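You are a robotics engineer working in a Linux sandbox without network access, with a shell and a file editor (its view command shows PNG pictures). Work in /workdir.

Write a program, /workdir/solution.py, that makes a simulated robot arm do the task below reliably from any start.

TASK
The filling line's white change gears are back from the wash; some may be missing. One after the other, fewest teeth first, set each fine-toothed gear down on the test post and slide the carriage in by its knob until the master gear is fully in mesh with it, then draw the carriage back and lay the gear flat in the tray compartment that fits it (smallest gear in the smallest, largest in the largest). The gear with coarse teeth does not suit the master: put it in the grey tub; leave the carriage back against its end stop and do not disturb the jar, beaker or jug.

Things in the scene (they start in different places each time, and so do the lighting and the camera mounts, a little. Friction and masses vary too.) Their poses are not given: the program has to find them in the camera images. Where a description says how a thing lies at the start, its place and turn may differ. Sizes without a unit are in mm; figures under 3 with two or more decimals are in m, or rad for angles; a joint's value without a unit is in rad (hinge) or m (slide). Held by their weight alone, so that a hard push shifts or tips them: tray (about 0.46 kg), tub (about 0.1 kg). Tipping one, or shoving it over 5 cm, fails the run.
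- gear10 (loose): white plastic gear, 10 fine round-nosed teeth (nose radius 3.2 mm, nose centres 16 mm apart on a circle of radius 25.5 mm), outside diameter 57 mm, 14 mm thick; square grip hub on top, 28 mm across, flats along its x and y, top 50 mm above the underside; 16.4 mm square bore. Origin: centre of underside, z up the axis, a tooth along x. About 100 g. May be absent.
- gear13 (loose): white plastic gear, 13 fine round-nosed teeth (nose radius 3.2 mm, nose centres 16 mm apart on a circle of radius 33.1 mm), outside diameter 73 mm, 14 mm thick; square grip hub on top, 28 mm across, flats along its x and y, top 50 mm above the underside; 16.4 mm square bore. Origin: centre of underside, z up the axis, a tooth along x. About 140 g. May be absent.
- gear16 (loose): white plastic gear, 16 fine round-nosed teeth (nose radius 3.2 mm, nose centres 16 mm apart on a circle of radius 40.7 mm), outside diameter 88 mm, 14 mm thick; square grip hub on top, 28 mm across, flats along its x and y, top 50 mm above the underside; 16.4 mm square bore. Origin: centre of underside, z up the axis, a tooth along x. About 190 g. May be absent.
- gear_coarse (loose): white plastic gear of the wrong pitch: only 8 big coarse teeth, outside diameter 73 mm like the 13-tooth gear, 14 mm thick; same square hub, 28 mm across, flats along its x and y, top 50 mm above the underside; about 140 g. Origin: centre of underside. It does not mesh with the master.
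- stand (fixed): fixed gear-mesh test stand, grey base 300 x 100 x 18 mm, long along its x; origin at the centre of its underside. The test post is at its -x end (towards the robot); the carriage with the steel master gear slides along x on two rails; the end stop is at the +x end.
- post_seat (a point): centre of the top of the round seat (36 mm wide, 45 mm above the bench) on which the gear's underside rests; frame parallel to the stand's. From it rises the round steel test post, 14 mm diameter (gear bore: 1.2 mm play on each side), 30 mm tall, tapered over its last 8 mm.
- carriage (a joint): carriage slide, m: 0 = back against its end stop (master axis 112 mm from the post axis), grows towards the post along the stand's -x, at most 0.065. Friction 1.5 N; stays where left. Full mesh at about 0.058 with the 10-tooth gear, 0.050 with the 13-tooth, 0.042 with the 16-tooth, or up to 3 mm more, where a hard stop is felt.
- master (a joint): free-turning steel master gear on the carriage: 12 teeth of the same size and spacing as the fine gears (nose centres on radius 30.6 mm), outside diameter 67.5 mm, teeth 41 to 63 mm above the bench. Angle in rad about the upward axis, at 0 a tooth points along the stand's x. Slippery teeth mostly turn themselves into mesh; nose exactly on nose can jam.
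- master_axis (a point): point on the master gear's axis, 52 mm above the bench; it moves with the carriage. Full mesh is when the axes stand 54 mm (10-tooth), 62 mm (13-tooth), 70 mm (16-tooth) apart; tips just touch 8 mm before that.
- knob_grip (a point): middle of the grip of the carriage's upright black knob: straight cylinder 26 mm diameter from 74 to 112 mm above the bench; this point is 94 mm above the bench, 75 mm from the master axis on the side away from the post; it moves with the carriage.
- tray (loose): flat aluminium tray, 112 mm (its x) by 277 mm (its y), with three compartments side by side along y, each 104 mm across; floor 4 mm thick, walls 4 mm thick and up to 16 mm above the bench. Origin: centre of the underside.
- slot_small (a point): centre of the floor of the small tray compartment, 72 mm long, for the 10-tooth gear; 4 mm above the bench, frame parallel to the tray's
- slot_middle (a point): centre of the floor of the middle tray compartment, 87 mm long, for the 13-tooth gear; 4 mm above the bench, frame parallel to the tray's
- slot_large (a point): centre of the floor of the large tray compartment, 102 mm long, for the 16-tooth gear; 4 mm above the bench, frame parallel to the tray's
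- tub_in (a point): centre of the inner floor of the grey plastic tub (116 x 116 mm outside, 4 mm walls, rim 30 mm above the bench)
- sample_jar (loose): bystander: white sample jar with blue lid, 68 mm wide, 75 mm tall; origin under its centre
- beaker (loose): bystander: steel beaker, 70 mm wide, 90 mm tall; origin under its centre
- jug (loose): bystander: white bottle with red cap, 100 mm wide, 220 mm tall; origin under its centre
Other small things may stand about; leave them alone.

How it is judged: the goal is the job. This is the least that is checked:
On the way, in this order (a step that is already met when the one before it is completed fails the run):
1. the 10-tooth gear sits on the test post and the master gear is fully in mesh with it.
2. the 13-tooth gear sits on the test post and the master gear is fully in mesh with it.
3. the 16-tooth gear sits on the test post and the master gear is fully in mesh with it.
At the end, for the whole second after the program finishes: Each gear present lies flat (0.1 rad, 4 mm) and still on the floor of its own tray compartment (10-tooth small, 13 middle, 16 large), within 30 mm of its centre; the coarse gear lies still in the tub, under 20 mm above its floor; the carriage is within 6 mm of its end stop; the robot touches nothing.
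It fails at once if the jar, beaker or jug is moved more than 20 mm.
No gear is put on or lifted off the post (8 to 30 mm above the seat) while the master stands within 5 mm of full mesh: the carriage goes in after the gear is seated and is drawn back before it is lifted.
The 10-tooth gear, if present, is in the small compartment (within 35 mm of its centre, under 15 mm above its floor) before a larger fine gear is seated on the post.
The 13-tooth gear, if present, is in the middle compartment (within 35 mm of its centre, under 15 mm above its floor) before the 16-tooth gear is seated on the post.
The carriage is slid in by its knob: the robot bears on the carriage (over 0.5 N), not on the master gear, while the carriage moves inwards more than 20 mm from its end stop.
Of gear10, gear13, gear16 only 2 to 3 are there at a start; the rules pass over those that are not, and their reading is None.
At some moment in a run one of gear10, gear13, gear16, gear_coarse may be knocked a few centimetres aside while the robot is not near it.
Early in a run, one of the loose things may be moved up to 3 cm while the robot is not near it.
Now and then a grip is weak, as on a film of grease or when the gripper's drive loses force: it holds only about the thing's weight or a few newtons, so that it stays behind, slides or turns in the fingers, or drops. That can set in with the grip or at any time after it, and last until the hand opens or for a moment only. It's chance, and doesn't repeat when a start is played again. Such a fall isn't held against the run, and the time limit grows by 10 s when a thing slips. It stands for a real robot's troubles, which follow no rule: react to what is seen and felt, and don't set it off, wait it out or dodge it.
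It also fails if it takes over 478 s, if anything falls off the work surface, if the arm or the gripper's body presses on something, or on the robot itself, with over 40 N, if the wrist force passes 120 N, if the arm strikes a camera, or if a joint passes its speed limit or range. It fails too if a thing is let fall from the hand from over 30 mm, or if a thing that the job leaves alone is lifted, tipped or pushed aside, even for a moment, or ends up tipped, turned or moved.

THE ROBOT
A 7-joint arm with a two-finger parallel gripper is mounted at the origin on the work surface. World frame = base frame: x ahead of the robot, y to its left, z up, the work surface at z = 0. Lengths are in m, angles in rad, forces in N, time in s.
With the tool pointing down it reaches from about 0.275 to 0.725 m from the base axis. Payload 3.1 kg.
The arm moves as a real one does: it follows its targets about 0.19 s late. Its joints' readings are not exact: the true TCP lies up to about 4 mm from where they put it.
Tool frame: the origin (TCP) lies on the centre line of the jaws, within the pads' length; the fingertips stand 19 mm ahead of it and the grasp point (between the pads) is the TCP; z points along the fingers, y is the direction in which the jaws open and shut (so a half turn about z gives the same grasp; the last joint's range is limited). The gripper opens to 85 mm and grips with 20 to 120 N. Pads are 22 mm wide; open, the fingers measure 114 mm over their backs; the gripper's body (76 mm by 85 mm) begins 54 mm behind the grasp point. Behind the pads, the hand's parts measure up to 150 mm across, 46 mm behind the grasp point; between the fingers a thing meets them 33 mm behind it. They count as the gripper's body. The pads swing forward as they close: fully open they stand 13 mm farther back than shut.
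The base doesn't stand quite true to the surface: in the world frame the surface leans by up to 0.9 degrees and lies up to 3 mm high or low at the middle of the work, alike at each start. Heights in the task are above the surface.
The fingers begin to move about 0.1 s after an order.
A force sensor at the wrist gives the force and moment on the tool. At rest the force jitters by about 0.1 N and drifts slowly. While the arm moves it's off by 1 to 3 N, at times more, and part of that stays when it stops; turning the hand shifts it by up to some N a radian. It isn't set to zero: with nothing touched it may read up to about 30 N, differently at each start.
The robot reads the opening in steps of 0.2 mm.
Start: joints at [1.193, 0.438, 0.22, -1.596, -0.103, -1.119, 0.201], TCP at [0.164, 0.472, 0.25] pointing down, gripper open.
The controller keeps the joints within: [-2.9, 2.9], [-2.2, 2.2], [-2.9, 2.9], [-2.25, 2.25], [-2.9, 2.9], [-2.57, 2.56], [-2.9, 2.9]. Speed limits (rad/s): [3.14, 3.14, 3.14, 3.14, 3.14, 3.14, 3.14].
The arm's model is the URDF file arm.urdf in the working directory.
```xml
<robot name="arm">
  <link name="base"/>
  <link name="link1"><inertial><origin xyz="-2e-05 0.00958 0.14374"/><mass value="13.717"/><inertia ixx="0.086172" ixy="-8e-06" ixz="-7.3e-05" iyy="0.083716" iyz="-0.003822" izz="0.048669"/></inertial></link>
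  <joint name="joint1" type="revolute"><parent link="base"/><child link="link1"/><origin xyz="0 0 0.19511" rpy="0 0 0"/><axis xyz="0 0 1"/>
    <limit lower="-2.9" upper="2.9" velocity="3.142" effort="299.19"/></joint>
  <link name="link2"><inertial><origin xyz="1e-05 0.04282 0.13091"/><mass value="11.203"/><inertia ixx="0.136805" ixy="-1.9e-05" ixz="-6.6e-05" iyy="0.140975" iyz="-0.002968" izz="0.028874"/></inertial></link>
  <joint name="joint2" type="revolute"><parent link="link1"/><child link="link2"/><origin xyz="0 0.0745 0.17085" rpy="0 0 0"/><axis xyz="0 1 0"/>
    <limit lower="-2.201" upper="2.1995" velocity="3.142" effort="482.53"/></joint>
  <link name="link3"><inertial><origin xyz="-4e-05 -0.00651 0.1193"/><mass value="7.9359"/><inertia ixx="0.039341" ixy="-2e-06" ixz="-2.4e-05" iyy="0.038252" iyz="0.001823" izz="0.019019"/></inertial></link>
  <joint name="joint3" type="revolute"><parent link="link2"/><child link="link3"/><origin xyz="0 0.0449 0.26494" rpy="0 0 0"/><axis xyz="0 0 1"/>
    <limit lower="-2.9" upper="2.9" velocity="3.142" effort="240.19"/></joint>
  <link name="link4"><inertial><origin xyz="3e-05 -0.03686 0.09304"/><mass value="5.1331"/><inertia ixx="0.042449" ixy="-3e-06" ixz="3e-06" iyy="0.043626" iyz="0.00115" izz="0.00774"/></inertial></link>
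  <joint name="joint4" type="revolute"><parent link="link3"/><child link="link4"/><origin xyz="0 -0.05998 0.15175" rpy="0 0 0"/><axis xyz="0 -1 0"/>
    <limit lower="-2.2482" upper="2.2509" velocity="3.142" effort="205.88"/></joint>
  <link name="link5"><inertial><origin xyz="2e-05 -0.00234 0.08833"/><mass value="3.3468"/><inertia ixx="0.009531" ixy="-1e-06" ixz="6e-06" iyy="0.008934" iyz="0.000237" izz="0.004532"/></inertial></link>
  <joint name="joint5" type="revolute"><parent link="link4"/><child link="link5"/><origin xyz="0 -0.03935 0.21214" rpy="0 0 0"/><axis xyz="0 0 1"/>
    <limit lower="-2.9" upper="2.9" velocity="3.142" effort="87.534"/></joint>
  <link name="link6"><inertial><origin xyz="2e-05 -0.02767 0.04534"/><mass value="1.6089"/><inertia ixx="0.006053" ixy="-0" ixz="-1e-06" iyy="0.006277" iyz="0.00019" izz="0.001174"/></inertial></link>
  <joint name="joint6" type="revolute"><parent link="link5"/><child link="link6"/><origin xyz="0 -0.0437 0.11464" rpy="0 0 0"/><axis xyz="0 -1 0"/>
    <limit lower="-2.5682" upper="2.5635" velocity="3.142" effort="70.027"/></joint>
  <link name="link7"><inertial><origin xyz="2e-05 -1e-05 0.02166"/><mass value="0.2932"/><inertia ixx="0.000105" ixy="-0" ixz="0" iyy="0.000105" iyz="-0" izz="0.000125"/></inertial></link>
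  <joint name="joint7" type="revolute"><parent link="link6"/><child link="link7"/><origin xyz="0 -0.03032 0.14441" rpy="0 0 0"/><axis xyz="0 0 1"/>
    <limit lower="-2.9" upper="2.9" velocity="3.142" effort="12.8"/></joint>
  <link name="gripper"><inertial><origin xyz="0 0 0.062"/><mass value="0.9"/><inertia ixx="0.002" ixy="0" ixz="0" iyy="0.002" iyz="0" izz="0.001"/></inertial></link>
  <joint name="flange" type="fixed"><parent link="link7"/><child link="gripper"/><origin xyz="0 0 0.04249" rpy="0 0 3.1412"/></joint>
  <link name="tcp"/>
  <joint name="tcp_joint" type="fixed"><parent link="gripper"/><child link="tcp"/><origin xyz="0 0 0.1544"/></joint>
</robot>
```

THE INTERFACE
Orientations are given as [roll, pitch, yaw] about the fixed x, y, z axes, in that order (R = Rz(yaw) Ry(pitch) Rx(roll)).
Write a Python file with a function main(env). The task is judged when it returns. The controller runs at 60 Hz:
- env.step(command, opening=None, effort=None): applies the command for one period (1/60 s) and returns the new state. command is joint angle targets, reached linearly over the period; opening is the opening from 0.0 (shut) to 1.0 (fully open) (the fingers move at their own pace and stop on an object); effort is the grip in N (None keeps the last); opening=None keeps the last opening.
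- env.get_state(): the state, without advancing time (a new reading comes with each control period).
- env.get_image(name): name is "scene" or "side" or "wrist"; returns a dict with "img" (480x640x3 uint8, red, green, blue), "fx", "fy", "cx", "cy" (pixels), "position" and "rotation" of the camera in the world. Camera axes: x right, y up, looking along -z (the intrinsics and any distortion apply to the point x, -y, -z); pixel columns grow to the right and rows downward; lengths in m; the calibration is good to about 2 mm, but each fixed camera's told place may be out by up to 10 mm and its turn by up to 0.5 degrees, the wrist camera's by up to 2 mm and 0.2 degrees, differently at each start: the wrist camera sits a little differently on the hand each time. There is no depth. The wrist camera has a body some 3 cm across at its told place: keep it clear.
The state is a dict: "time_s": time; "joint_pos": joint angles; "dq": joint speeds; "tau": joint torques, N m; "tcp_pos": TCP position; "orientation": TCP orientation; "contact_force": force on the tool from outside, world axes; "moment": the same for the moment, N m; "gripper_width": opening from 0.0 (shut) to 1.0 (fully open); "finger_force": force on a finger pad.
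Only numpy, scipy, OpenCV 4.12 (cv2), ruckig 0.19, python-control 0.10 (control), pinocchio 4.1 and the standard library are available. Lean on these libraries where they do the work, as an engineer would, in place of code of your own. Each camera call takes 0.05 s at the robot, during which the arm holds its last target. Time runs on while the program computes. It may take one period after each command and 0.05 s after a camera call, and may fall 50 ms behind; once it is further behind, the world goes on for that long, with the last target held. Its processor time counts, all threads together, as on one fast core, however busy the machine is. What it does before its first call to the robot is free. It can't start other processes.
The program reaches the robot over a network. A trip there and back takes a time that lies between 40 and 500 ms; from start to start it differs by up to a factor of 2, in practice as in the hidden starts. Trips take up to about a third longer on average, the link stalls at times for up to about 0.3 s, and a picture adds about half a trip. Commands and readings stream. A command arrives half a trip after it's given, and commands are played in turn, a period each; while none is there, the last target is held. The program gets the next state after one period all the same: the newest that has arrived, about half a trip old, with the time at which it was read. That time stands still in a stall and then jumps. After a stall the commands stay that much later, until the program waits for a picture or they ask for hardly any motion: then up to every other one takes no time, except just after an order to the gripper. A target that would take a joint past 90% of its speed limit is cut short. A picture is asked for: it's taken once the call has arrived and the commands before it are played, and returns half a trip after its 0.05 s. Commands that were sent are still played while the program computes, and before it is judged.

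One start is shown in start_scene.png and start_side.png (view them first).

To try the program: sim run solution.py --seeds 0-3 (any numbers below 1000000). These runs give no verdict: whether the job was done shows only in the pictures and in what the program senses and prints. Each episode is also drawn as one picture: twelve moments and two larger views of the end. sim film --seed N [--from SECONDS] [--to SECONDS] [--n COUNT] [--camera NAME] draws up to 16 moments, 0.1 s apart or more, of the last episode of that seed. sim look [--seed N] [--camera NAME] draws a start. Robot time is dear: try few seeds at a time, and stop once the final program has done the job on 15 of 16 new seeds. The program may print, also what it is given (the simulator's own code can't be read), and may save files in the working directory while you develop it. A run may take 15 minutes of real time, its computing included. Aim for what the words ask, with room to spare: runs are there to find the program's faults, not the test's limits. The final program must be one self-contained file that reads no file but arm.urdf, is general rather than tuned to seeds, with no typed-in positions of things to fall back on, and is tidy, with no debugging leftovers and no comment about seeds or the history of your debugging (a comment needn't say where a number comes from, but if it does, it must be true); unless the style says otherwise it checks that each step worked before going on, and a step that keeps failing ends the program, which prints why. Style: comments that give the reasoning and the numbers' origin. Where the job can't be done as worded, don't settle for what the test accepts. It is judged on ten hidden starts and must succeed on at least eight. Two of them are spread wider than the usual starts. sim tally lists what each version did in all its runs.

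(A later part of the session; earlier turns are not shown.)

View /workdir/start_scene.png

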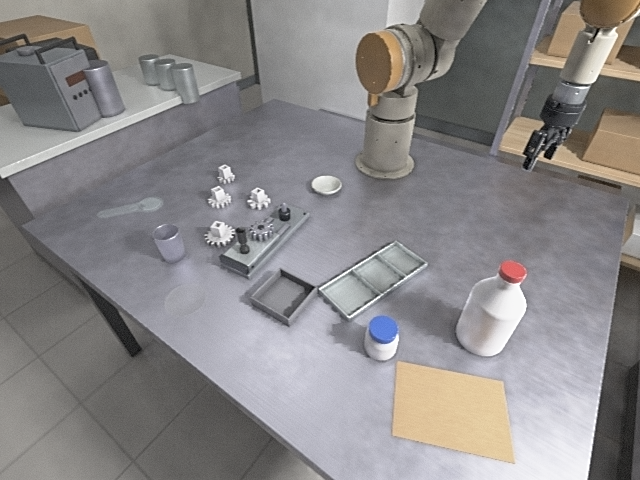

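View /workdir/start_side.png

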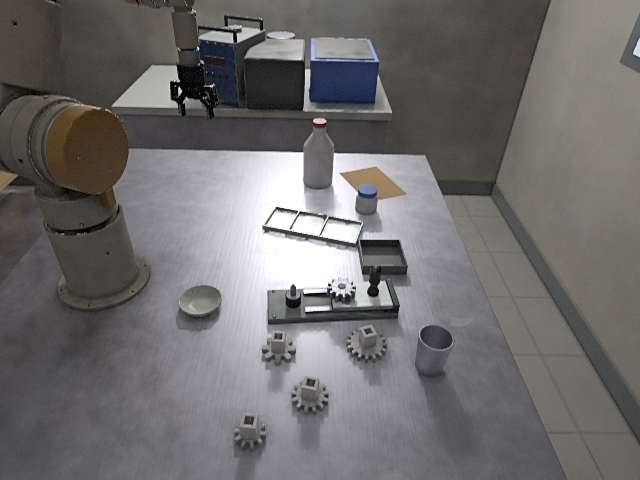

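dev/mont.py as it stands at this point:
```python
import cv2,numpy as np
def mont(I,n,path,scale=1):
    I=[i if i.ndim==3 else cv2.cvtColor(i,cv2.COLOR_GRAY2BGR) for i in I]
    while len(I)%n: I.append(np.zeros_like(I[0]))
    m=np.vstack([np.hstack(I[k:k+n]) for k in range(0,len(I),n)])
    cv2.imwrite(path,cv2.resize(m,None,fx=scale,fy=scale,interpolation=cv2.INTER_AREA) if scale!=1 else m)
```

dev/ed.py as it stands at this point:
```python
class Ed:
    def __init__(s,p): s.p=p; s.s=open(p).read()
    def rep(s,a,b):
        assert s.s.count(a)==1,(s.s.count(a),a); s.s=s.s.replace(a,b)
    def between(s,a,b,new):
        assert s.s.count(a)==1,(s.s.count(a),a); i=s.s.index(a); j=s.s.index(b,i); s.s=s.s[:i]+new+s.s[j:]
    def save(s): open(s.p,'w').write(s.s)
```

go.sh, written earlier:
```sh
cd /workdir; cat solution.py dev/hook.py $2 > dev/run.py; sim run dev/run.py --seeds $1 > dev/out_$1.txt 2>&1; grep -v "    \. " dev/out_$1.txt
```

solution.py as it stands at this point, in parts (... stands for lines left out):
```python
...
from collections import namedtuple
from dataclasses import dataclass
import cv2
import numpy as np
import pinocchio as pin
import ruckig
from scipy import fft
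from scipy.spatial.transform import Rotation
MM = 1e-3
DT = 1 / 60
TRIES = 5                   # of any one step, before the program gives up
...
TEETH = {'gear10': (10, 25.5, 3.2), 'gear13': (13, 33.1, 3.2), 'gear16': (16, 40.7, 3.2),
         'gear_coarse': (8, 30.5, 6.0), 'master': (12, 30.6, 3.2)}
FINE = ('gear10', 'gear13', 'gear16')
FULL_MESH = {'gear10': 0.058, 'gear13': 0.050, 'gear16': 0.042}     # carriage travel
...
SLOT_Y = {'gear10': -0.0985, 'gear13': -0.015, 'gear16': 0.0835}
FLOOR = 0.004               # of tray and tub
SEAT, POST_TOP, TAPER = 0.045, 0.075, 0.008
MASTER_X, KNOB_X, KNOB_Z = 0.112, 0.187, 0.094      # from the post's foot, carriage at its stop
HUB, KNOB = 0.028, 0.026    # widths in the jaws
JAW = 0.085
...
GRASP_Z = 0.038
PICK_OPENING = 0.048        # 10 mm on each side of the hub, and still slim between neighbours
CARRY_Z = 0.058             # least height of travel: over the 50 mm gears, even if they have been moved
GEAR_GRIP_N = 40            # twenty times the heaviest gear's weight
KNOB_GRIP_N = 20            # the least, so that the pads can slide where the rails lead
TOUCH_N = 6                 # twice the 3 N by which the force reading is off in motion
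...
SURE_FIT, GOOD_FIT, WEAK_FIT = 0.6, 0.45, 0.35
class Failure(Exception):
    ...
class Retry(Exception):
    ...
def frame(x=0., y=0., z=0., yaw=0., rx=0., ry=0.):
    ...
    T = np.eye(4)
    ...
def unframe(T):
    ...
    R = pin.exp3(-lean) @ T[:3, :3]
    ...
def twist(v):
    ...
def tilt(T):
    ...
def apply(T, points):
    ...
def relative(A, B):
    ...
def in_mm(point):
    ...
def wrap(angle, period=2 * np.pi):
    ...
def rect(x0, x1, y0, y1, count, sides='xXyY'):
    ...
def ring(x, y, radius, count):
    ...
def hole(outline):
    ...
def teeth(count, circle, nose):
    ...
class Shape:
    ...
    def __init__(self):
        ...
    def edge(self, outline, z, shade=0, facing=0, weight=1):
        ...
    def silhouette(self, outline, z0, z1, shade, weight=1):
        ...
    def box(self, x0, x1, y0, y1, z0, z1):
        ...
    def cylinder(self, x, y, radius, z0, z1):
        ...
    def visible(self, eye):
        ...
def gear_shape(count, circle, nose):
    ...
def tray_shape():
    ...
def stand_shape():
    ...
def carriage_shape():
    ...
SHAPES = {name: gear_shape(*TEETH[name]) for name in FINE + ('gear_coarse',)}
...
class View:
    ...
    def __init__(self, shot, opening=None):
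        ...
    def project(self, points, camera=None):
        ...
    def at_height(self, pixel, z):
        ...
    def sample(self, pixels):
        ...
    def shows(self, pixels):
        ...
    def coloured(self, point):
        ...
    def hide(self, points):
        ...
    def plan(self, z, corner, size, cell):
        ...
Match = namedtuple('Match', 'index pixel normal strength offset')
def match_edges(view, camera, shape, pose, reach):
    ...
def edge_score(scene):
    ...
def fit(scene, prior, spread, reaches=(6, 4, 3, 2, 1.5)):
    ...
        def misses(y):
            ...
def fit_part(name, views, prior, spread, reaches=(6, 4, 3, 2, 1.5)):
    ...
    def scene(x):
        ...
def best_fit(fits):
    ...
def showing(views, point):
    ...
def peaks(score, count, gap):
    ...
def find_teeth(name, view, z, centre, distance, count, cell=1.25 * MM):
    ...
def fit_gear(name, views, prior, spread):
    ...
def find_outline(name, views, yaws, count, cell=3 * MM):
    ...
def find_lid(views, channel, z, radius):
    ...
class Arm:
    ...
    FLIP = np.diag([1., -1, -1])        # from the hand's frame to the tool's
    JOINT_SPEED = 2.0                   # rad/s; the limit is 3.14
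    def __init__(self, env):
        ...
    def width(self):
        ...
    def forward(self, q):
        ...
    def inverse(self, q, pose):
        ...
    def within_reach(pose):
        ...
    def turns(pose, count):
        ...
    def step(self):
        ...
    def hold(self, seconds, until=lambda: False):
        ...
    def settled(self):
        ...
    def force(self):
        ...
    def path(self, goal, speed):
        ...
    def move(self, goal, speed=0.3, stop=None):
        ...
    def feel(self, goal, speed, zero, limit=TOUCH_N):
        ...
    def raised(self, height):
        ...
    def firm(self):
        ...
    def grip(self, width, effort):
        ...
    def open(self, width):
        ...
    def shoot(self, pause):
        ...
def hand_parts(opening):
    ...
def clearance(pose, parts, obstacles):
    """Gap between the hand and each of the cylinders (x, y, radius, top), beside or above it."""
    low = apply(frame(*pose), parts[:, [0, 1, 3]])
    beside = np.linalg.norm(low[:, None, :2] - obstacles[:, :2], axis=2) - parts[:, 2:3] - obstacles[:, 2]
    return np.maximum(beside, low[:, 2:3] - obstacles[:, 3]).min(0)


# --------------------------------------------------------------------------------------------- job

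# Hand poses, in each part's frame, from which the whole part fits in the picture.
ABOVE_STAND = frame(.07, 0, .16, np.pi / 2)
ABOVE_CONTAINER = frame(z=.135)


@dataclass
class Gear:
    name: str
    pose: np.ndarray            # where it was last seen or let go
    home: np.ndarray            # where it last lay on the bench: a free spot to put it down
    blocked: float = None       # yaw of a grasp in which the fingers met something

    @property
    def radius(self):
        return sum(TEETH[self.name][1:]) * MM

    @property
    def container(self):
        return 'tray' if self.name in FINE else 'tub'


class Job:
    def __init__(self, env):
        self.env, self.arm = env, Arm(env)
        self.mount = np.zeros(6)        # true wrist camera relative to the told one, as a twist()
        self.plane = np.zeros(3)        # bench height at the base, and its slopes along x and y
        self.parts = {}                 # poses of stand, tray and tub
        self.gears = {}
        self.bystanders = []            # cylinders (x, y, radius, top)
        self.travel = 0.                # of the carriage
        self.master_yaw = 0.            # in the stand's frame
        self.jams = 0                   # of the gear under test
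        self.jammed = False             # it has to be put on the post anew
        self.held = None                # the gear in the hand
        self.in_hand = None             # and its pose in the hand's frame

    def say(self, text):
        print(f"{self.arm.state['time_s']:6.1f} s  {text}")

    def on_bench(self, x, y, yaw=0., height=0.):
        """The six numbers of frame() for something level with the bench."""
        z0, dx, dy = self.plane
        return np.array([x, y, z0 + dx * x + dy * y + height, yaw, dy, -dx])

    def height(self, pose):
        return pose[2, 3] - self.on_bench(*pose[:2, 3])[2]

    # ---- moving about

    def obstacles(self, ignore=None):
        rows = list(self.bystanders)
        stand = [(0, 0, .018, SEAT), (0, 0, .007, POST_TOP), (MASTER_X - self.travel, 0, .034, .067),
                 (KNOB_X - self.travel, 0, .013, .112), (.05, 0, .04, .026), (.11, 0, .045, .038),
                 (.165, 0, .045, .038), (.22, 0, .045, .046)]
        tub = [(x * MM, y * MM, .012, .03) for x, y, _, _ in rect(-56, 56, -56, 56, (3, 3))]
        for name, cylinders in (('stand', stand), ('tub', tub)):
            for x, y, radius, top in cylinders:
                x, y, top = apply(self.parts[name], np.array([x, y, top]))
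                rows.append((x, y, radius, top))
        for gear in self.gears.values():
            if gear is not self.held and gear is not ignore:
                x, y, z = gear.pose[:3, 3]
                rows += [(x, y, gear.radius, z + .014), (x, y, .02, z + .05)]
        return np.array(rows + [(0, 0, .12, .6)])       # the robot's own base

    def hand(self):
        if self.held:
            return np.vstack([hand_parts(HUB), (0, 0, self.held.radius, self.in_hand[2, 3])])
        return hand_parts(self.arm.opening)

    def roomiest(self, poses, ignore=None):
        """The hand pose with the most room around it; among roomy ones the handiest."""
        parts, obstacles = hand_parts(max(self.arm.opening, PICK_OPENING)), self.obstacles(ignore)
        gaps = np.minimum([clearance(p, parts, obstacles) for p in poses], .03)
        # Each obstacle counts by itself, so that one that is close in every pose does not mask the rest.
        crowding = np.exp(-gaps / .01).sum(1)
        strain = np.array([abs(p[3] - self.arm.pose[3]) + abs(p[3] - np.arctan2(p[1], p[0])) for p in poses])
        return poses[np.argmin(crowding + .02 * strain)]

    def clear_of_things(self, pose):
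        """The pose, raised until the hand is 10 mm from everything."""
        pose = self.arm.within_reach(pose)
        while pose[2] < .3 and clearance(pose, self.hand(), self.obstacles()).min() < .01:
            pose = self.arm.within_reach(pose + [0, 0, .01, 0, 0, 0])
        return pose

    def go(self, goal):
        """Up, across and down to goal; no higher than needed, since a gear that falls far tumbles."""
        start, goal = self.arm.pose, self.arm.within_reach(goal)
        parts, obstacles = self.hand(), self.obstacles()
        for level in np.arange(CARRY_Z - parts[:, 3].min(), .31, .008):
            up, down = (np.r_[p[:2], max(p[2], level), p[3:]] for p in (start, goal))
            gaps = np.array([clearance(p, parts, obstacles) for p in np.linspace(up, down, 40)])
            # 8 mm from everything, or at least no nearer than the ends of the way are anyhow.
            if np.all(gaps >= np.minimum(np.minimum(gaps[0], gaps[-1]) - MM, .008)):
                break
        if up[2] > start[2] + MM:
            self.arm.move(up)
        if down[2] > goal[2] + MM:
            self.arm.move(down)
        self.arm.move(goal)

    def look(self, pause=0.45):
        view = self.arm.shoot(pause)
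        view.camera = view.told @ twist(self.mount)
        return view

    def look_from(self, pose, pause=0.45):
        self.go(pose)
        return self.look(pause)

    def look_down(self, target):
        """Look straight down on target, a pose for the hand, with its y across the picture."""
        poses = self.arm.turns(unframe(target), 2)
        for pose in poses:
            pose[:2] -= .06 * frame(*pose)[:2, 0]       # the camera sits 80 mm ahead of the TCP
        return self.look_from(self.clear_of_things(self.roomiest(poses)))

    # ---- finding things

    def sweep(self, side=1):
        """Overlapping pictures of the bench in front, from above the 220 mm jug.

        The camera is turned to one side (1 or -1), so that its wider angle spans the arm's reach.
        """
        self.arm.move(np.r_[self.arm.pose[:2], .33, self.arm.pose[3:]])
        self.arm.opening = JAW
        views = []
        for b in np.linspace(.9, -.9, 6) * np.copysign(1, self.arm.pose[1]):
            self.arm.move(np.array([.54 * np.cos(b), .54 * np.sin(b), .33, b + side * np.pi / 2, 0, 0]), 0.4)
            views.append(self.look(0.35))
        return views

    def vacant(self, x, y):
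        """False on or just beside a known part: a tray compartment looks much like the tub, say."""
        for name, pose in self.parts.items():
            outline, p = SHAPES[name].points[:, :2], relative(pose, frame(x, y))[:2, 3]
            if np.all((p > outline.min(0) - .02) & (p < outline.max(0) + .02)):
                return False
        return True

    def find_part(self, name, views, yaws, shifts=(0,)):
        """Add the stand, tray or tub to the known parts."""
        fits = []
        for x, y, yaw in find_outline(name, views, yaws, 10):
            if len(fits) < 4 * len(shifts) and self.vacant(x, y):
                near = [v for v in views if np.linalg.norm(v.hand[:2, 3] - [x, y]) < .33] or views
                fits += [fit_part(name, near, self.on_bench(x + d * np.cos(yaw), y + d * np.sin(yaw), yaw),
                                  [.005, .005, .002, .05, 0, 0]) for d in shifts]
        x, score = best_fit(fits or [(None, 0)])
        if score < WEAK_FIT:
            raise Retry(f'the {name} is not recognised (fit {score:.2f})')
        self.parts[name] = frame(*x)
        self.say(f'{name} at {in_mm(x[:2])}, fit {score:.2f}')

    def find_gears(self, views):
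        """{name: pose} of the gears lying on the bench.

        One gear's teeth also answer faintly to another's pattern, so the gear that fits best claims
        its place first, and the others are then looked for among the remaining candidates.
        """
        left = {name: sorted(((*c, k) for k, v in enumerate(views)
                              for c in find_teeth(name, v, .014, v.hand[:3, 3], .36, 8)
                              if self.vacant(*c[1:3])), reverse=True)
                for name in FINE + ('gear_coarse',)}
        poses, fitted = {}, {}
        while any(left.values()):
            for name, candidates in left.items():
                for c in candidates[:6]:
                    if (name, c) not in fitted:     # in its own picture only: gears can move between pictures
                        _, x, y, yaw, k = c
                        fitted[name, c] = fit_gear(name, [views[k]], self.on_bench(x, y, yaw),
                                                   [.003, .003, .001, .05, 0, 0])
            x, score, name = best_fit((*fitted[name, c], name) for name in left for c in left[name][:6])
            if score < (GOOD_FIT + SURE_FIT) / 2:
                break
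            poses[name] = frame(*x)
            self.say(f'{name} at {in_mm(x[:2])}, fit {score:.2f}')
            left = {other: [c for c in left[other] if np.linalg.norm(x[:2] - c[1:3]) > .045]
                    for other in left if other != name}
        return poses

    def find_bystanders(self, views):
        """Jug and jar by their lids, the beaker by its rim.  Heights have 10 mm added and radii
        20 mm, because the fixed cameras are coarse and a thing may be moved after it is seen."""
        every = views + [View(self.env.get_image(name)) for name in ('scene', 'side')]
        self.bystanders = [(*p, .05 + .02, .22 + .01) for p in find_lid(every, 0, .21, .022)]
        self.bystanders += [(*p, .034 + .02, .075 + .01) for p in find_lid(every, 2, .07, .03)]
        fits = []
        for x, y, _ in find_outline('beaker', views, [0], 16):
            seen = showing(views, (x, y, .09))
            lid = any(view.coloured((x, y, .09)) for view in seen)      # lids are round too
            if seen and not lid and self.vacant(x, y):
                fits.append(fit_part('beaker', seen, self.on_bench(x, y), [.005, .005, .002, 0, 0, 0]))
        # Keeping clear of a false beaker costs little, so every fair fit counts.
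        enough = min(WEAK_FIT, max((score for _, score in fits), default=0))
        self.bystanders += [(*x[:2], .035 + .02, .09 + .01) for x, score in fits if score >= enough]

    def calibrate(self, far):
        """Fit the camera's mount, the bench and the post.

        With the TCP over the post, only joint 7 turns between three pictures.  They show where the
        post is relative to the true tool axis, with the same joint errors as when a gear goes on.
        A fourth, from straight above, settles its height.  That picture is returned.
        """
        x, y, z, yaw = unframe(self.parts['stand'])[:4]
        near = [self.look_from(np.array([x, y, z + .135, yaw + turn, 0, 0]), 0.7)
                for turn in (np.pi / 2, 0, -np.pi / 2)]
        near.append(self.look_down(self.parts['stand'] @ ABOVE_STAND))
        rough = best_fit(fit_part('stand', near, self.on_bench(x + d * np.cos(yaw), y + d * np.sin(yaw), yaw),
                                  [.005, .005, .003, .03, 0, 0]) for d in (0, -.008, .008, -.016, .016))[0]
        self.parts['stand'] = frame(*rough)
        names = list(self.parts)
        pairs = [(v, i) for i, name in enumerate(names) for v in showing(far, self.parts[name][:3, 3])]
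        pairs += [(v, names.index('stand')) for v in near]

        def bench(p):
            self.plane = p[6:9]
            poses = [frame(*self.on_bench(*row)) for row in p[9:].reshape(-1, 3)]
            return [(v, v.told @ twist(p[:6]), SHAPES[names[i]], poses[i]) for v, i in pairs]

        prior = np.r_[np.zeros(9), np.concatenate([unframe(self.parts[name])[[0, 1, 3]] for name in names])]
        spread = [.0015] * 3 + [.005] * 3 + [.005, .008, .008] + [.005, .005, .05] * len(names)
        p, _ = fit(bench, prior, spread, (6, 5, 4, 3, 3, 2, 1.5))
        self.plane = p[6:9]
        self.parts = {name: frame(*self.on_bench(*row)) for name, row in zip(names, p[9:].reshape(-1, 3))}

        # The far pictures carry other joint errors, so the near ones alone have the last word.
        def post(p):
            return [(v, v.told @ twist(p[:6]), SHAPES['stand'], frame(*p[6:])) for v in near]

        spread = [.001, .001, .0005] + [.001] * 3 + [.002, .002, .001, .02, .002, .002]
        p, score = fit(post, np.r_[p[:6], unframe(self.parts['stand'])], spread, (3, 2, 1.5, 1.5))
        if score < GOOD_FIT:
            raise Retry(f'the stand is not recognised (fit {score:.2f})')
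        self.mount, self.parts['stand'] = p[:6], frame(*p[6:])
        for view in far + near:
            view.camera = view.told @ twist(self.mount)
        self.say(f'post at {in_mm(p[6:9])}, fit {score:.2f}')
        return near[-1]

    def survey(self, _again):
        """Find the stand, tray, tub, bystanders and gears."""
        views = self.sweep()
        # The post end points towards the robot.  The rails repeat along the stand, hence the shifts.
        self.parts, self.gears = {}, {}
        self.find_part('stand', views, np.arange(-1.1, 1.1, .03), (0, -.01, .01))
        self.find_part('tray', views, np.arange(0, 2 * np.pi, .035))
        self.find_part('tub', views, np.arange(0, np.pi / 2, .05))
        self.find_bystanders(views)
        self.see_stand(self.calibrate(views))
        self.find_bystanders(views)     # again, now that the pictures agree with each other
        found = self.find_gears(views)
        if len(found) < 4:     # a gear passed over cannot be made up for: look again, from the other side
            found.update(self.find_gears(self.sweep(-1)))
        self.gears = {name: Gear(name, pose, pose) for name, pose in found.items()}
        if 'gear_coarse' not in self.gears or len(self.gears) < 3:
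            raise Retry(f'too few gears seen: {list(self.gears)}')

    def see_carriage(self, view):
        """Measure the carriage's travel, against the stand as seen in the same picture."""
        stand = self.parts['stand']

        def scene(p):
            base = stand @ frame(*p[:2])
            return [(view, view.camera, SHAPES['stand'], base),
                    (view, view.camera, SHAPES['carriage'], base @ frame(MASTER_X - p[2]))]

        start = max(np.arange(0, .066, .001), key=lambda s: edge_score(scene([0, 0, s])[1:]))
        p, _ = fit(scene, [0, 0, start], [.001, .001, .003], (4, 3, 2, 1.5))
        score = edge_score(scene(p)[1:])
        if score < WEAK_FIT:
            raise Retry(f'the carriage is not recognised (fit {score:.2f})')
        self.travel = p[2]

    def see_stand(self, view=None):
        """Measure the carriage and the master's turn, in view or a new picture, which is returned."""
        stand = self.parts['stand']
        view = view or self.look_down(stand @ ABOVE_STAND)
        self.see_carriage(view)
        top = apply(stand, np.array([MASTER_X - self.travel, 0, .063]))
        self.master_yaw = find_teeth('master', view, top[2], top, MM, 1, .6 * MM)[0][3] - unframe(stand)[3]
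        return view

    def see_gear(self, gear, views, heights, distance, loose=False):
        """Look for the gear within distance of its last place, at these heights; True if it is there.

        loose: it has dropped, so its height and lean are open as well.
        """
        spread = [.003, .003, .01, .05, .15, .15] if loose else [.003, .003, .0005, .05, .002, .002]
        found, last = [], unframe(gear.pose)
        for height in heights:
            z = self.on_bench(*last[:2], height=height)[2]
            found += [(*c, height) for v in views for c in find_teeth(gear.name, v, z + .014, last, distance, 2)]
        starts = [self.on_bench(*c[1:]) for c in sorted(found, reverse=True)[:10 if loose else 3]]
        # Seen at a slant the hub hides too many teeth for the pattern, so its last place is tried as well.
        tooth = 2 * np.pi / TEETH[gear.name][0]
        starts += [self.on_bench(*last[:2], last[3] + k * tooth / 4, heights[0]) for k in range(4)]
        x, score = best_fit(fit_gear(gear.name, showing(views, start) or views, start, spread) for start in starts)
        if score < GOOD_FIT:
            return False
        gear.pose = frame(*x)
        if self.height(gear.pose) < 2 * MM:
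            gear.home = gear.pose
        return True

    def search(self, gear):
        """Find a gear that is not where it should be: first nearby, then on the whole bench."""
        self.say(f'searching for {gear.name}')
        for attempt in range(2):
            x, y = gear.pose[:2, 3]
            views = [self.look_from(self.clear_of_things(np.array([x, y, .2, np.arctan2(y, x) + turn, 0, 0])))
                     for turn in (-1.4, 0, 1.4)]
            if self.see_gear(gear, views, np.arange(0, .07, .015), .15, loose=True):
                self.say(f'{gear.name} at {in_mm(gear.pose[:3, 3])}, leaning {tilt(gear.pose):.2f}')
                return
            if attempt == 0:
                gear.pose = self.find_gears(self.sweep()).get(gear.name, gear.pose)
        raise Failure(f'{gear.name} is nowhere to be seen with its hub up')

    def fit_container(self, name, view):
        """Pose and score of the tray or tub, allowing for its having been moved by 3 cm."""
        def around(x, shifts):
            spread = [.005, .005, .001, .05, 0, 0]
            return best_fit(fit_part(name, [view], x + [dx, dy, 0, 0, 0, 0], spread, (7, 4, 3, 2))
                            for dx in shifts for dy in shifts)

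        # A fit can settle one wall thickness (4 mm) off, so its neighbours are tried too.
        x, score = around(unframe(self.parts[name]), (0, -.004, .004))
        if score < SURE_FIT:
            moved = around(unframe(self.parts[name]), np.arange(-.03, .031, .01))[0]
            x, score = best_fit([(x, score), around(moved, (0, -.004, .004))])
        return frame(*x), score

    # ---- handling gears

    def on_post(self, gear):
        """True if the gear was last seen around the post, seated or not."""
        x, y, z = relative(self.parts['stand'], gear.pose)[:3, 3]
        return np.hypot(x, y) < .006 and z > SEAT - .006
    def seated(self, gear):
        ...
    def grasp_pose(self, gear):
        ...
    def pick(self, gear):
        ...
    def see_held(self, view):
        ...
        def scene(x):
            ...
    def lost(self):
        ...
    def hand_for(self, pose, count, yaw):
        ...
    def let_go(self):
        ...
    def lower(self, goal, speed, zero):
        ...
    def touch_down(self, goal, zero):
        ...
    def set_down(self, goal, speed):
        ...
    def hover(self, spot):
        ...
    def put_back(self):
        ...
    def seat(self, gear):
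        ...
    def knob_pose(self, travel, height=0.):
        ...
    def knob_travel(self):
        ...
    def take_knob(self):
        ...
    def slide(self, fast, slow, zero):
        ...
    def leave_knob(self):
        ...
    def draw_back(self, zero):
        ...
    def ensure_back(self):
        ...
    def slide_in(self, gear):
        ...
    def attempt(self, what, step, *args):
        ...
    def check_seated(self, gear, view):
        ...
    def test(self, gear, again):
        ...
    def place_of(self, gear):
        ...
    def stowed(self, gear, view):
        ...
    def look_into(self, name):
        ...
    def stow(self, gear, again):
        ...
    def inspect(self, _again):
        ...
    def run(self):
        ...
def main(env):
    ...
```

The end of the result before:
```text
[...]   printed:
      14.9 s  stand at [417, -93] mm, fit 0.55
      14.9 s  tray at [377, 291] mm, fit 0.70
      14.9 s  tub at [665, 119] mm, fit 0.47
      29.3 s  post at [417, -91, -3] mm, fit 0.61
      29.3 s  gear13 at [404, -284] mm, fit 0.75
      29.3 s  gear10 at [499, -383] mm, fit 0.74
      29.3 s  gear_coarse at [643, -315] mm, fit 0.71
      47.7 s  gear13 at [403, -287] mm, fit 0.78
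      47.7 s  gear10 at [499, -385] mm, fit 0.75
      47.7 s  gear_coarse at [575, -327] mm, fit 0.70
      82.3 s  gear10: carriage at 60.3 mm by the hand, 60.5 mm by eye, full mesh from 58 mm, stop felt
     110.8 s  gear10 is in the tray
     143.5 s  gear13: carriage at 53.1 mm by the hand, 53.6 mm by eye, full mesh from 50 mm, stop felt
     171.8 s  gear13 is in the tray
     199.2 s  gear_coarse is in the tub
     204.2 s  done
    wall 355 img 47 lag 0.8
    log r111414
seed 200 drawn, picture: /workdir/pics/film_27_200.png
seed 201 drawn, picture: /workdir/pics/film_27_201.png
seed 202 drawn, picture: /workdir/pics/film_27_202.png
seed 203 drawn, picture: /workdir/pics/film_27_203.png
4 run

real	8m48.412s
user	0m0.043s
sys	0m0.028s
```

```bash
cd /workdir/dev; grep -B2 -A7 "slipped\|no firm" out_200-203.txt | cut -c1-150; grep -h "feel" out_200-203.txt | grep -v "slide\|touch_down\|pick False"; grep -h "held" out_200-203.txt out_100-103.txt| grep -o "sc [0-9.]*" | sort | head -5; grep -h "see_carriage" out_200-203.txt out_100-103.txt| grep -o "sc [0-9.]*" | sort | head -5;  grep -h "see_gear.*True" out_200-203.txt out_100-103.txt| grep -o "sc [0-9.]*" | sort | head -5
python - <<'E'
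from mont import *
I=[]
for s in range(200,204):
    f=cv2.imread(f'../pics/film_27_{s}.png'); I.append(np.vstack([np.hstack([f[:225,:300],f[450:675,900:]]),f[675:,600:]]))
mont(I,2,'m.png')
E
```

View /workdir/dev/m.png

```text
      57.3 s      . see_gear gear10 True [482.3, -143.2, -2.6, 2127.1, 3.1, 5.7] sc 0.73 v21
      62.9 s      . held [0.0, 0.0, -38.0, -0.0, 0.0][-1.2, -0.0, -55.6, -0.4, -2.0] sc 0.66 v22 w 26.7
      62.9 s  testing gear10: gear10 slipped in the hand
      66.9 s      . feel touch_down True short 0.5 [-1.1  0.9  9.2]
      71.1 s      . see_carriage 16.5 sc 0.63 v23
      73.7 s      . see_gear gear10 True [482.0, -143.0, -2.6, -1021.4, 3.3, 5.6] sc 0.72 v24
      79.4 s      . held [-0.0, 0.0, -38.0, 0.0, -0.0][-0.5, -0.2, -37.5, 0.1, -4.5] sc 0.67 v25 w 27.3
      82.6 s      . held [-0.5, -0.2, -37.5, 0.1, -4.5][-0.5, -0.1, -38.0, -0.3, -7.4] sc 0.71 v26 w 27.3
      89.4 s      . feel touch_down True short 0.8 [-2.3  1.3 11.4]
      93.8 s      . see_carriage 16.7 sc 0.59 v27
--
      39.8 s      . see_gear gear10 True [327.8, -282.1, -2.0, -1216.1, 2.8, 5.7] sc 0.64 v15
      45.7 s      . held [-0.0, 0.0, -38.0, 0.0, 0.0][-1.0, 0.2, -63.3, 0.4, 12.0] sc 0.65 v16 w 27.7
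      45.7 s  testing gear10: gear10 slipped in the hand
      51.9 s      . see_carriage 12.3 sc 0.58 v17
      54.6 s      . see_gear gear10 True [326.6, -282.2, -2.9, -1222.4, 2.7, 5.7] sc 0.65 v18
      60.4 s      . held [-0.0, 0.0, -38.0, 0.0, 0.0][0.4, -0.2, -38.2, 0.6, -4.8] sc 0.62 v19 w 27.3
      63.8 s      . held [0.4, -0.2, -38.2, 0.6, -4.8][0.5, 0.0, -38.5, 0.4, -6.7] sc 0.53 v20 w 27.3
      75.0 s      . see_carriage 12.2 sc 0.66 v21
      75.0 s      . see_gear gear10 True [0.3, -0.4, 45.2, 1211.2, -0.5, -0.6] sc 0.74 v21
      84.7 s      . feel slide True short 5.5 [ 1.   2.5 31.4]
--
      93.6 s      . see_gear gear10 True [-1.6, -0.5, 45.3, 1030.5, 0.3, -1.4] sc 0.70 v23
      96.3 s      . see_gear gear10 True [-1.6, -0.5, 45.3, 1028.9, -0.4, -0.9] sc 0.70 v24
     101.9 s  stowing gear10: no firm hold on the hub (jaws at 28 mm)
     104.4 s      . see_carriage 0.2 sc 0.61 v25
     104.4 s      . see_gear gear10 True [-1.0, 0.2, 45.2, 1023.3, -0.2, -0.8] sc 0.72 v25
     107.1 s      . see_gear gear10 True [-1.0, 0.2, 45.3, 1020.0, -0.4, -0.8] sc 0.71 v26
     113.5 s      . feel pick False short 0.0 [ 7.7 -4.8 -1.9]
     114.7 s      . held [-0.9, 0.0, -37.7, 0.1, -0.8][-1.0, -0.2, -37.7, 0.5, -3.3] sc 0.63 v27 w 27.3
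     117.8 s      . held [-1.0, -0.2, -37.7, 0.5, -3.3][-1.4, -0.0, -38.4, 0.0, 0.8] sc 0.54 v28 w 27.3
     117.8 s      . fit_container tray[-0.1, -0.5, 0.4, 5.6] sc 0.78 v28
sc 0.44
sc 0.45
sc 0.45
sc 0.46
sc 0.47
sc 0.45
sc 0.47
sc 0.47
sc 0.47
sc 0.47
sc 0.53
sc 0.56
sc 0.57
sc 0.58
sc 0.59
```

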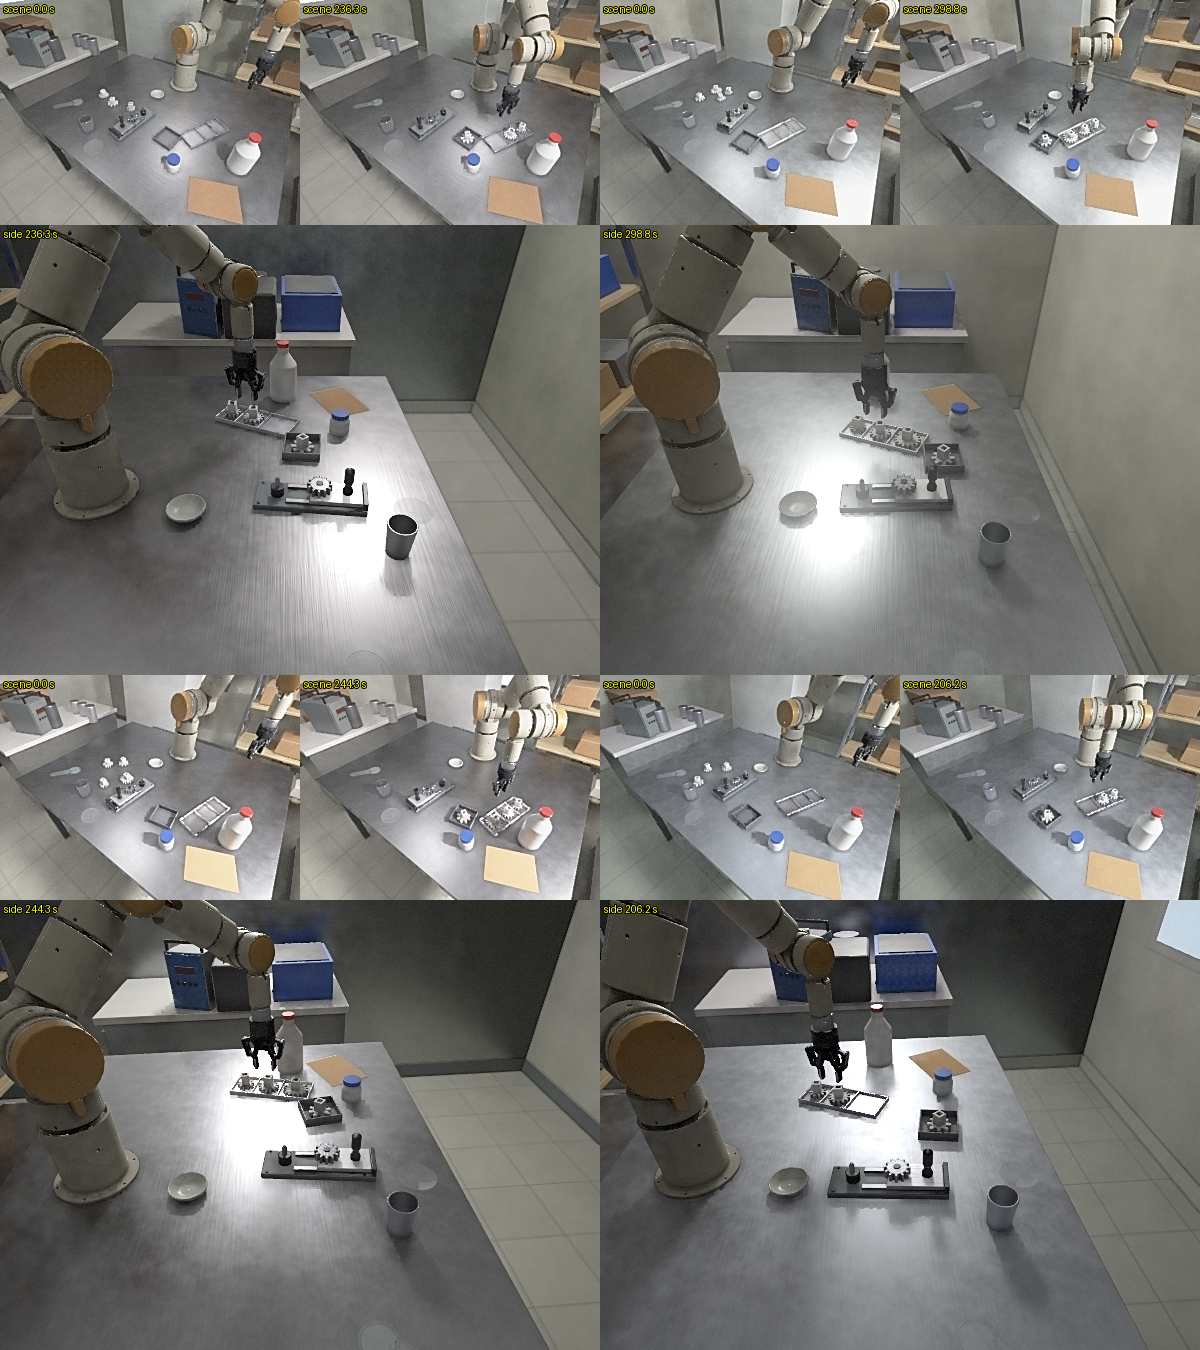

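```bash
cd /workdir/dev; cat > t9.py <<'E'
import sys,os; sys.path.insert(0,'/workdir')
import numpy as np, pickle, cv2
from solution import *
rng=np.random.default_rng(0)
for n in sys.argv[1:]:
    L=pickle.load(open(f'data/{n}.pkl','rb')); J=L['job']; out=[]
    for d in L['views']:
        kind='over' if 'look_into' in d['who'] else 'hover' if d['who'][-5:-3]==['stow','look'] or ('stow' in d['who'] and d['who'][d['who'].index('stow')+1]=='look') else None
        if not kind: continue
        v=View(d['shot'],d['opening']); v.camera=v.told@twist(J['mount']); h=(v.told@np.linalg.inv(J['camera']))[:2,3]
        dist=lambda k:np.linalg.norm((SHAPES[k].points.mean(0)[:2]*0+J['parts'][k][:2,3])-h)
        name='tub' if dist('tub')<.07 else 'tray'
        j=Job.__new__(Job); e=[]
        for t in range(3):
            a=rng.uniform(0,6.28); j.parts={name:frame(.03*np.cos(a),.03*np.sin(a))@J['parts'][name]@frame(yaw=rng.uniform(-.1,.1))}
            T,s=j.fit_container(name,v); e.append((round(1e3*np.linalg.norm(T[:2,3]-J['parts'][name][:2,3])),round(1e3*np.linalg.norm(T[:2,3]-j.parts[name][:2,3]))))
        out.append(f"{name}/{kind}:"+','.join(str(x[0] if kind=='over' else x) for x in e))
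    print(n,*out)
E
OMP_NUM_THREADS=1 python t9.py r110250 r113335 r109457 r111414 r113191
cat > inj.py <<'E'

# fault injection: the jaws flick open, unknown to the job
_main = main
class Faulty:
    def __init__(s, env): s.env = env; s.wait = None; s.left = 0
    def get_state(s): return s.env.get_state()
    def get_image(s, n): return s.env.get_image(n)
    def step(s, q, opening=None, effort=None):
        if s.wait is not None:
            s.wait -= 1
            if s.wait <= 0: s.wait = None; s.left = 12; print('   >>> DROP', np.round(s.env.get_state()['tcp_pos'], 3))
        if s.left: s.left -= 1; opening = .37
        return s.env.step(q, opening=opening, effort=effort)
def main(env):
    F = Faulty(env); rng = np.random.default_rng(int(abs(env.get_state()['contact_force'][0]) * 1e4)); n = {}
    lo = Job.lower
    def g(self, *a):
        k = (self.held.name, sys._getframe(1).f_code.co_name); n[k] = n.get(k, 0) + 1
        if n[k] == 1 and len([x for x in n if x[1] == k[1]]) == 1: F.wait = int(rng.uniform(1, 40))
        return lo(self, *a)
    Job.lower = g
    go = Job.go; m = {}
    def h(self, goal):
        if self.held and self.held.name != list(sorted(self.gears))[0] and np.linalg.norm(goal[:2] - self.arm.pose[:2]) > .1 and self.held.name not in m:
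            m[self.held.name] = 1; F.wait = int(rng.uniform(40, 130))
        go(self, goal)
    Job.go = h
    _main(F)
E
bash go.sh 18,11,15 dev/inj.py | grep -v " at \[.*fit"
```

```text
r110250 tray/hover:(0, 30),(2, 31),(0, 30) tray/over:0,8,5 tray/hover:(7, 35),(0, 30),(0, 30) tray/over:0,47,0 tub/hover:(4, 27),(15, 35),(4, 26) tub/over:0,0,0 tub/over:0,13,4 tray/over:0,0,0
r113335 tray/hover:(0, 30),(0, 30),(0, 30) tray/over:46,0,0 tray/hover:(10, 20),(0, 30),(0, 30) tray/over:0,18,0 tray/hover:(7, 30),(2, 30),(2, 31) tray/over:0,0,0 tub/hover:(7, 36),(0, 30),(8, 36) tub/over:0,0,20 tub/over:0,13,0 tray/over:0,0,0
r109457 tray/hover:(0, 30),(4, 33),(5, 34) tray/over:4,5,5 tray/hover:(5, 27),(5, 30),(10, 30) tray/over:12,4,4 tray/hover:(1, 31),(6, 25),(1, 31) tray/over:5,5,5 tray/over:2,7,4 tub/hover:(4, 30),(1, 31),(4, 34) tub/over:0,0,0 tub/over:0,0,0 tray/over:0,1,4
r111414 tray/hover:(1, 30),(1, 30),(76, 46) tray/over:0,0,17 tray/hover:(55, 27),(0, 30),(1, 29) tray/over:0,0,0 tub/hover:(4, 30),(4, 34),(0, 30) tub/over:9,1,0 tub/over:0,0,0 tub/over:0,10,0 tray/over:47,0,0
r113191 tray/hover:(0, 30),(0, 30),(0, 30) tray/over:0,0,4 tray/hover:(7, 30),(1, 30),(0, 30) tray/over:0,0,0 tray/hover:(1, 30),(1, 30),(1, 31) tray/over:0,0,0 tub/hover:(3, 32),(0, 30),(56, 30) tub/over:0,0,0 tub/over:0,18,0 tub/over:0,0,0 tray/over:0,0,0
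seed 18: ran (280.21 s, 10.93 s of it while the program computed)
  peaks (forces smoothed over 0.04 s; joint_speed as a share of its limit): {'wrist_N': 28.97, 'joint_speed': 0.59}
  printed:
       >>> DROP [0.512 0.016 0.127]
      71.7 s  testing gear10: gear10 slipped out of the hand
      86.2 s  gear10: carriage at 60.2 mm by the hand, 59.7 mm by eye, full mesh from 58 mm, stop felt
       >>> DROP [0.381 0.4   0.101]
     112.3 s  searching for gear10
     121.2 s  gear10 at [373, 385, 6] mm, leaning 0.01
     121.2 s  stowing gear10: gear10 slipped out of the hand
       >>> DROP [ 0.486 -0.193  0.085]
     139.7 s  searching for gear13
     148.7 s  gear13 at [505, -197, -2] mm, leaning 0.01
     148.7 s  testing gear13: gear13 slipped out of the hand
     188.9 s  gear13: carriage at 53.1 mm by the hand, 52.6 mm by eye, full mesh from 50 mm, stop felt
     221.8 s  gear13 is in the tray
       >>> DROP [ 0.426 -0.285  0.137]
     239.9 s  searching for gear_coarse
     249.2 s  gear_coarse at [517, -74, -1] mm, leaning 0.02
     249.2 s  stowing gear_coarse: gear_coarse slipped out of the hand
     273.8 s  gear_coarse is in the tub
     278.1 s  done
    wall 459 img 77 lag 1.0667
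    log r111167
seed 11: ran (155.48 s, 9.05 s of it while the program computed)
  peaks (forces smoothed over 0.04 s; joint_speed as a share of its limit): {'wrist_N': 36.92, 'joint_speed': 0.58}
  printed:
      39.7 s  testing gear10: gear10 slipped in the hand
       >>> DROP [ 0.466 -0.434  0.059]
       >>> DROP [ 0.517 -0.115  0.125]
      61.0 s  testing gear10: gear10 slipped out of the hand
      73.5 s  gear10: carriage at 59.1 mm by the hand, 59.6 mm by eye, full mesh from 58 mm, stop felt
     103.2 s  gear10 is in the tray
       >>> DROP [ 0.56  -0.275  0.107]
     117.2 s  searching for gear13
     152.8 s  stopped: gear13 is nowhere to be seen with its hub up
    wall 279 img 41 lag 0.8500000000000001
    log r109294
seed 15: ran (259.92 s, 12.22 s of it while the program computed)
  peaks (forces smoothed over 0.04 s; joint_speed as a share of its limit): {'wrist_N': 31.47, 'joint_speed': 0.61}
  printed:
       >>> DROP [0.49  0.019 0.126]
      64.3 s  testing gear13: gear13 slipped in the hand
       >>> DROP [0.49  0.019 0.111]
      80.1 s  gear13: carriage at 53.3 mm by the hand, 53.7 mm by eye, full mesh from 50 mm, stop felt
     109.1 s  gear13 is in the tray
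       >>> DROP [ 0.488 -0.456  0.101]
     124.8 s  searching for gear16
     132.7 s  gear16 at [496, -199, -3] mm, leaning 0.00
     132.7 s  testing gear16: gear16 slipped out of the hand
     142.9 s  testing gear16: gear16 slipped in the hand
     179.6 s  gear16: carriage at 45.3 mm by the hand, 45.1 mm by eye, full mesh from 42 mm, stop felt
     208.0 s  gear16 is in the tray
       >>> DROP [ 0.484 -0.234  0.113]
     223.4 s  searching for gear_coarse
     231.8 s  gear_coarse at [572, -96, -2] mm, leaning 0.00
     231.8 s  stowing gear_coarse: gear_coarse slipped out of the hand
     254.1 s  gear_coarse is in the tub
     257.8 s  done
    wall 458 img 54 lag 0.7833
    log r109955
seed 11 drawn, picture: /workdir/pics/film_30_11.png
seed 15 drawn, picture: /workdir/pics/film_30_15.png
seed 18 drawn, picture: /workdir/pics/film_30_18.png
3 run
```

```bash
cd /workdir; python - <<'E'
import sys; sys.path.insert(0,'dev')
from ed import *
e=Ed('solution.py')
e.between("        def around(x, shifts):","    # ---- handling gears",'''        last = unframe(self.parts[name])
        starts = [last] + [np.r_[x, y, last[2], yaw, last[4:]]
                           for x, y, yaw in find_outline(name, [view], last[3] + np.linspace(-.3, .3, 25), 8)
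                           if np.linalg.norm(last[:2] - [x, y]) < .05][:3]

        def around(x):
            """A fit can settle one wall thickness (4 mm) off, so its neighbours are tried too."""
            return best_fit(fit_part(name, [view], x + np.r_[frame(*x)[:3, :2] @ [dx, dy], 0, 0, 0],
                                     [.005, .005, .001, .05, 0, 0], (4, 3, 2, 1.5))
                            for dx in (0, -.004, .004) for dy in (0, -.004, .004))

        x, score = around(best_fit(around(start) for start in starts)[0])
        return frame(*x), score

''')
e.save()
E
cd dev; sed -i "s/e.append((round(1e3/e.append((round(s,2),round(1e3/; s/x\[0\] if kind/x[:2] if kind/; s/range(3)/range(2)/; s/round(s,2)/round(float(s),2)/" t9.py; time OMP_NUM_THREADS=1 python t9.py r110250 r113335 r109457 r111414 r113191; grep fit_cont out_200-203.txt | sed -n '19,28p'; python - <<'E'
import pickle;from mont import *
L=pickle.load(open('data/r109457.pkl','rb')); I=[v['shot']['img'][...,::-1] for v in L['views'] if 'look_into' in v['who']][:2]
L=pickle.load(open('data/r109294.pkl','rb')); I+=[v['shot']['img'][...,::-1] for v in L['views'] if 'search' in v['who']][:1]
mont(I,3,'m.png')
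E
```

View /workdir/dev/m.png

```text
r110250 tray/hover:(0.67, 0, 30),(0.67, 1, 30) tray/over:(0.69, 0),(0.69, 0) tray/hover:(0.61, 0, 30),(0.61, 0, 30) tray/over:(0.7, 0),(0.7, 0) tub/hover:(0.55, 4, 27),(0.55, 1, 30) tub/over:(0.75, 0),(0.75, 0) tub/over:(0.73, 0),(0.73, 0) tray/over:(0.69, 0),(0.69, 0)
r113335 tray/hover:(0.73, 0, 30),(0.73, 0, 30) tray/over:(0.76, 0),(0.76, 0) tray/hover:(0.64, 0, 30),(0.64, 0, 30) tray/over:(0.78, 0),(0.77, 0) tray/hover:(0.74, 2, 29),(0.74, 2, 32) tray/over:(0.78, 0),(0.78, 0) tub/hover:(0.61, 0, 30),(0.61, 0, 30) tub/over:(0.71, 0),(0.71, 0) tub/over:(0.68, 0),(0.68, 0) tray/over:(0.79, 0),(0.79, 0)
r109457 tray/hover:(0.58, 4, 30),(0.53, 9, 34) tray/over:(0.63, 4),(0.63, 4) tray/hover:(0.55, 5, 35),(0.56, 4, 32) tray/over:(0.65, 4),(0.64, 0) tray/hover:(0.58, 3, 33),(0.58, 1, 31) tray/over:(0.58, 5),(0.59, 4) tray/over:(0.65, 0),(0.65, 0) tub/hover:(0.52, 1, 29),(0.51, 4, 26) tub/over:(0.72, 0),(0.73, 0) tub/over:(0.72, 0),(0.72, 0) tray/over:(0.65, 0),(0.65, 0)
r111414 tray/hover:(0.62, 1, 30),(0.62, 1, 29) tray/over:(0.68, 0),(0.68, 0) tray/hover:(0.56, 0, 30),(0.56, 0, 30) tray/over:(0.67, 0),(0.67, 0) tub/hover:(0.43, 1, 30),(0.43, 1, 29) tub/over:(0.51, 1),(0.52, 1) tub/over:(0.64, 0),(0.64, 0) tub/over:(0.6, 0),(0.6, 0) tray/over:(0.69, 0),(0.69, 0)
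r113191 tray/hover:(0.68, 1, 30),(0.68, 0, 30) tray/over:(0.79, 0),(0.79, 0) tray/hover:(0.65, 1, 30),(0.65, 1, 30) tray/over:(0.78, 0),(0.78, 0) tray/hover:(0.58, 1, 31),(0.58, 1, 29) tray/over:(0.8, 0),(0.8, 0) tub/hover:(0.46, 3, 31),(0.46, 3, 28) tub/over:(0.57, 0),(0.57, 0) tub/over:(0.66, 0),(0.66, 0) tub/over:(0.64, 0),(0.64, 0) tray/over:(0.81, 0),(0.8, 0)
      81.2 s      . fit_container tray[-0.2, 0.3, 0.1, -0.9] sc 0.60 v23
      89.2 s      . fit_container tray[-0.9, 0.2, 0.0, 3.3] sc 0.64 v24
     141.4 s      . fit_container tray[-0.7, -0.2, 2.1, -5.7] sc 0.63 v33
     151.1 s      . fit_container tray[0.4, 0.0, -0.1, -3.6] sc 0.65 v34
     201.5 s      . fit_container tray[6.7, -0.6, 0.1, -3.6] sc 0.67 v43
     203.8 s      . fit_container tray[3.9, -0.0, -0.1, 1.0] sc 0.64 v44
     215.6 s      . fit_container tray[0.1, -0.0, 0.0, 0.2] sc 0.65 v45
     229.8 s      . fit_container tub[-0.2, -0.0, -1.0, -0.6] sc 0.55 v48
     238.7 s      . fit_container tub[0.5, 0.1, -0.5, 2.7] sc 0.73 v49
     240.0 s      . fit_container tub[-0.0, -0.1, -0.2, -1.0] sc 0.73 v50

real	0m23.007s
user	0m23.027s
sys	0m0.973s
```

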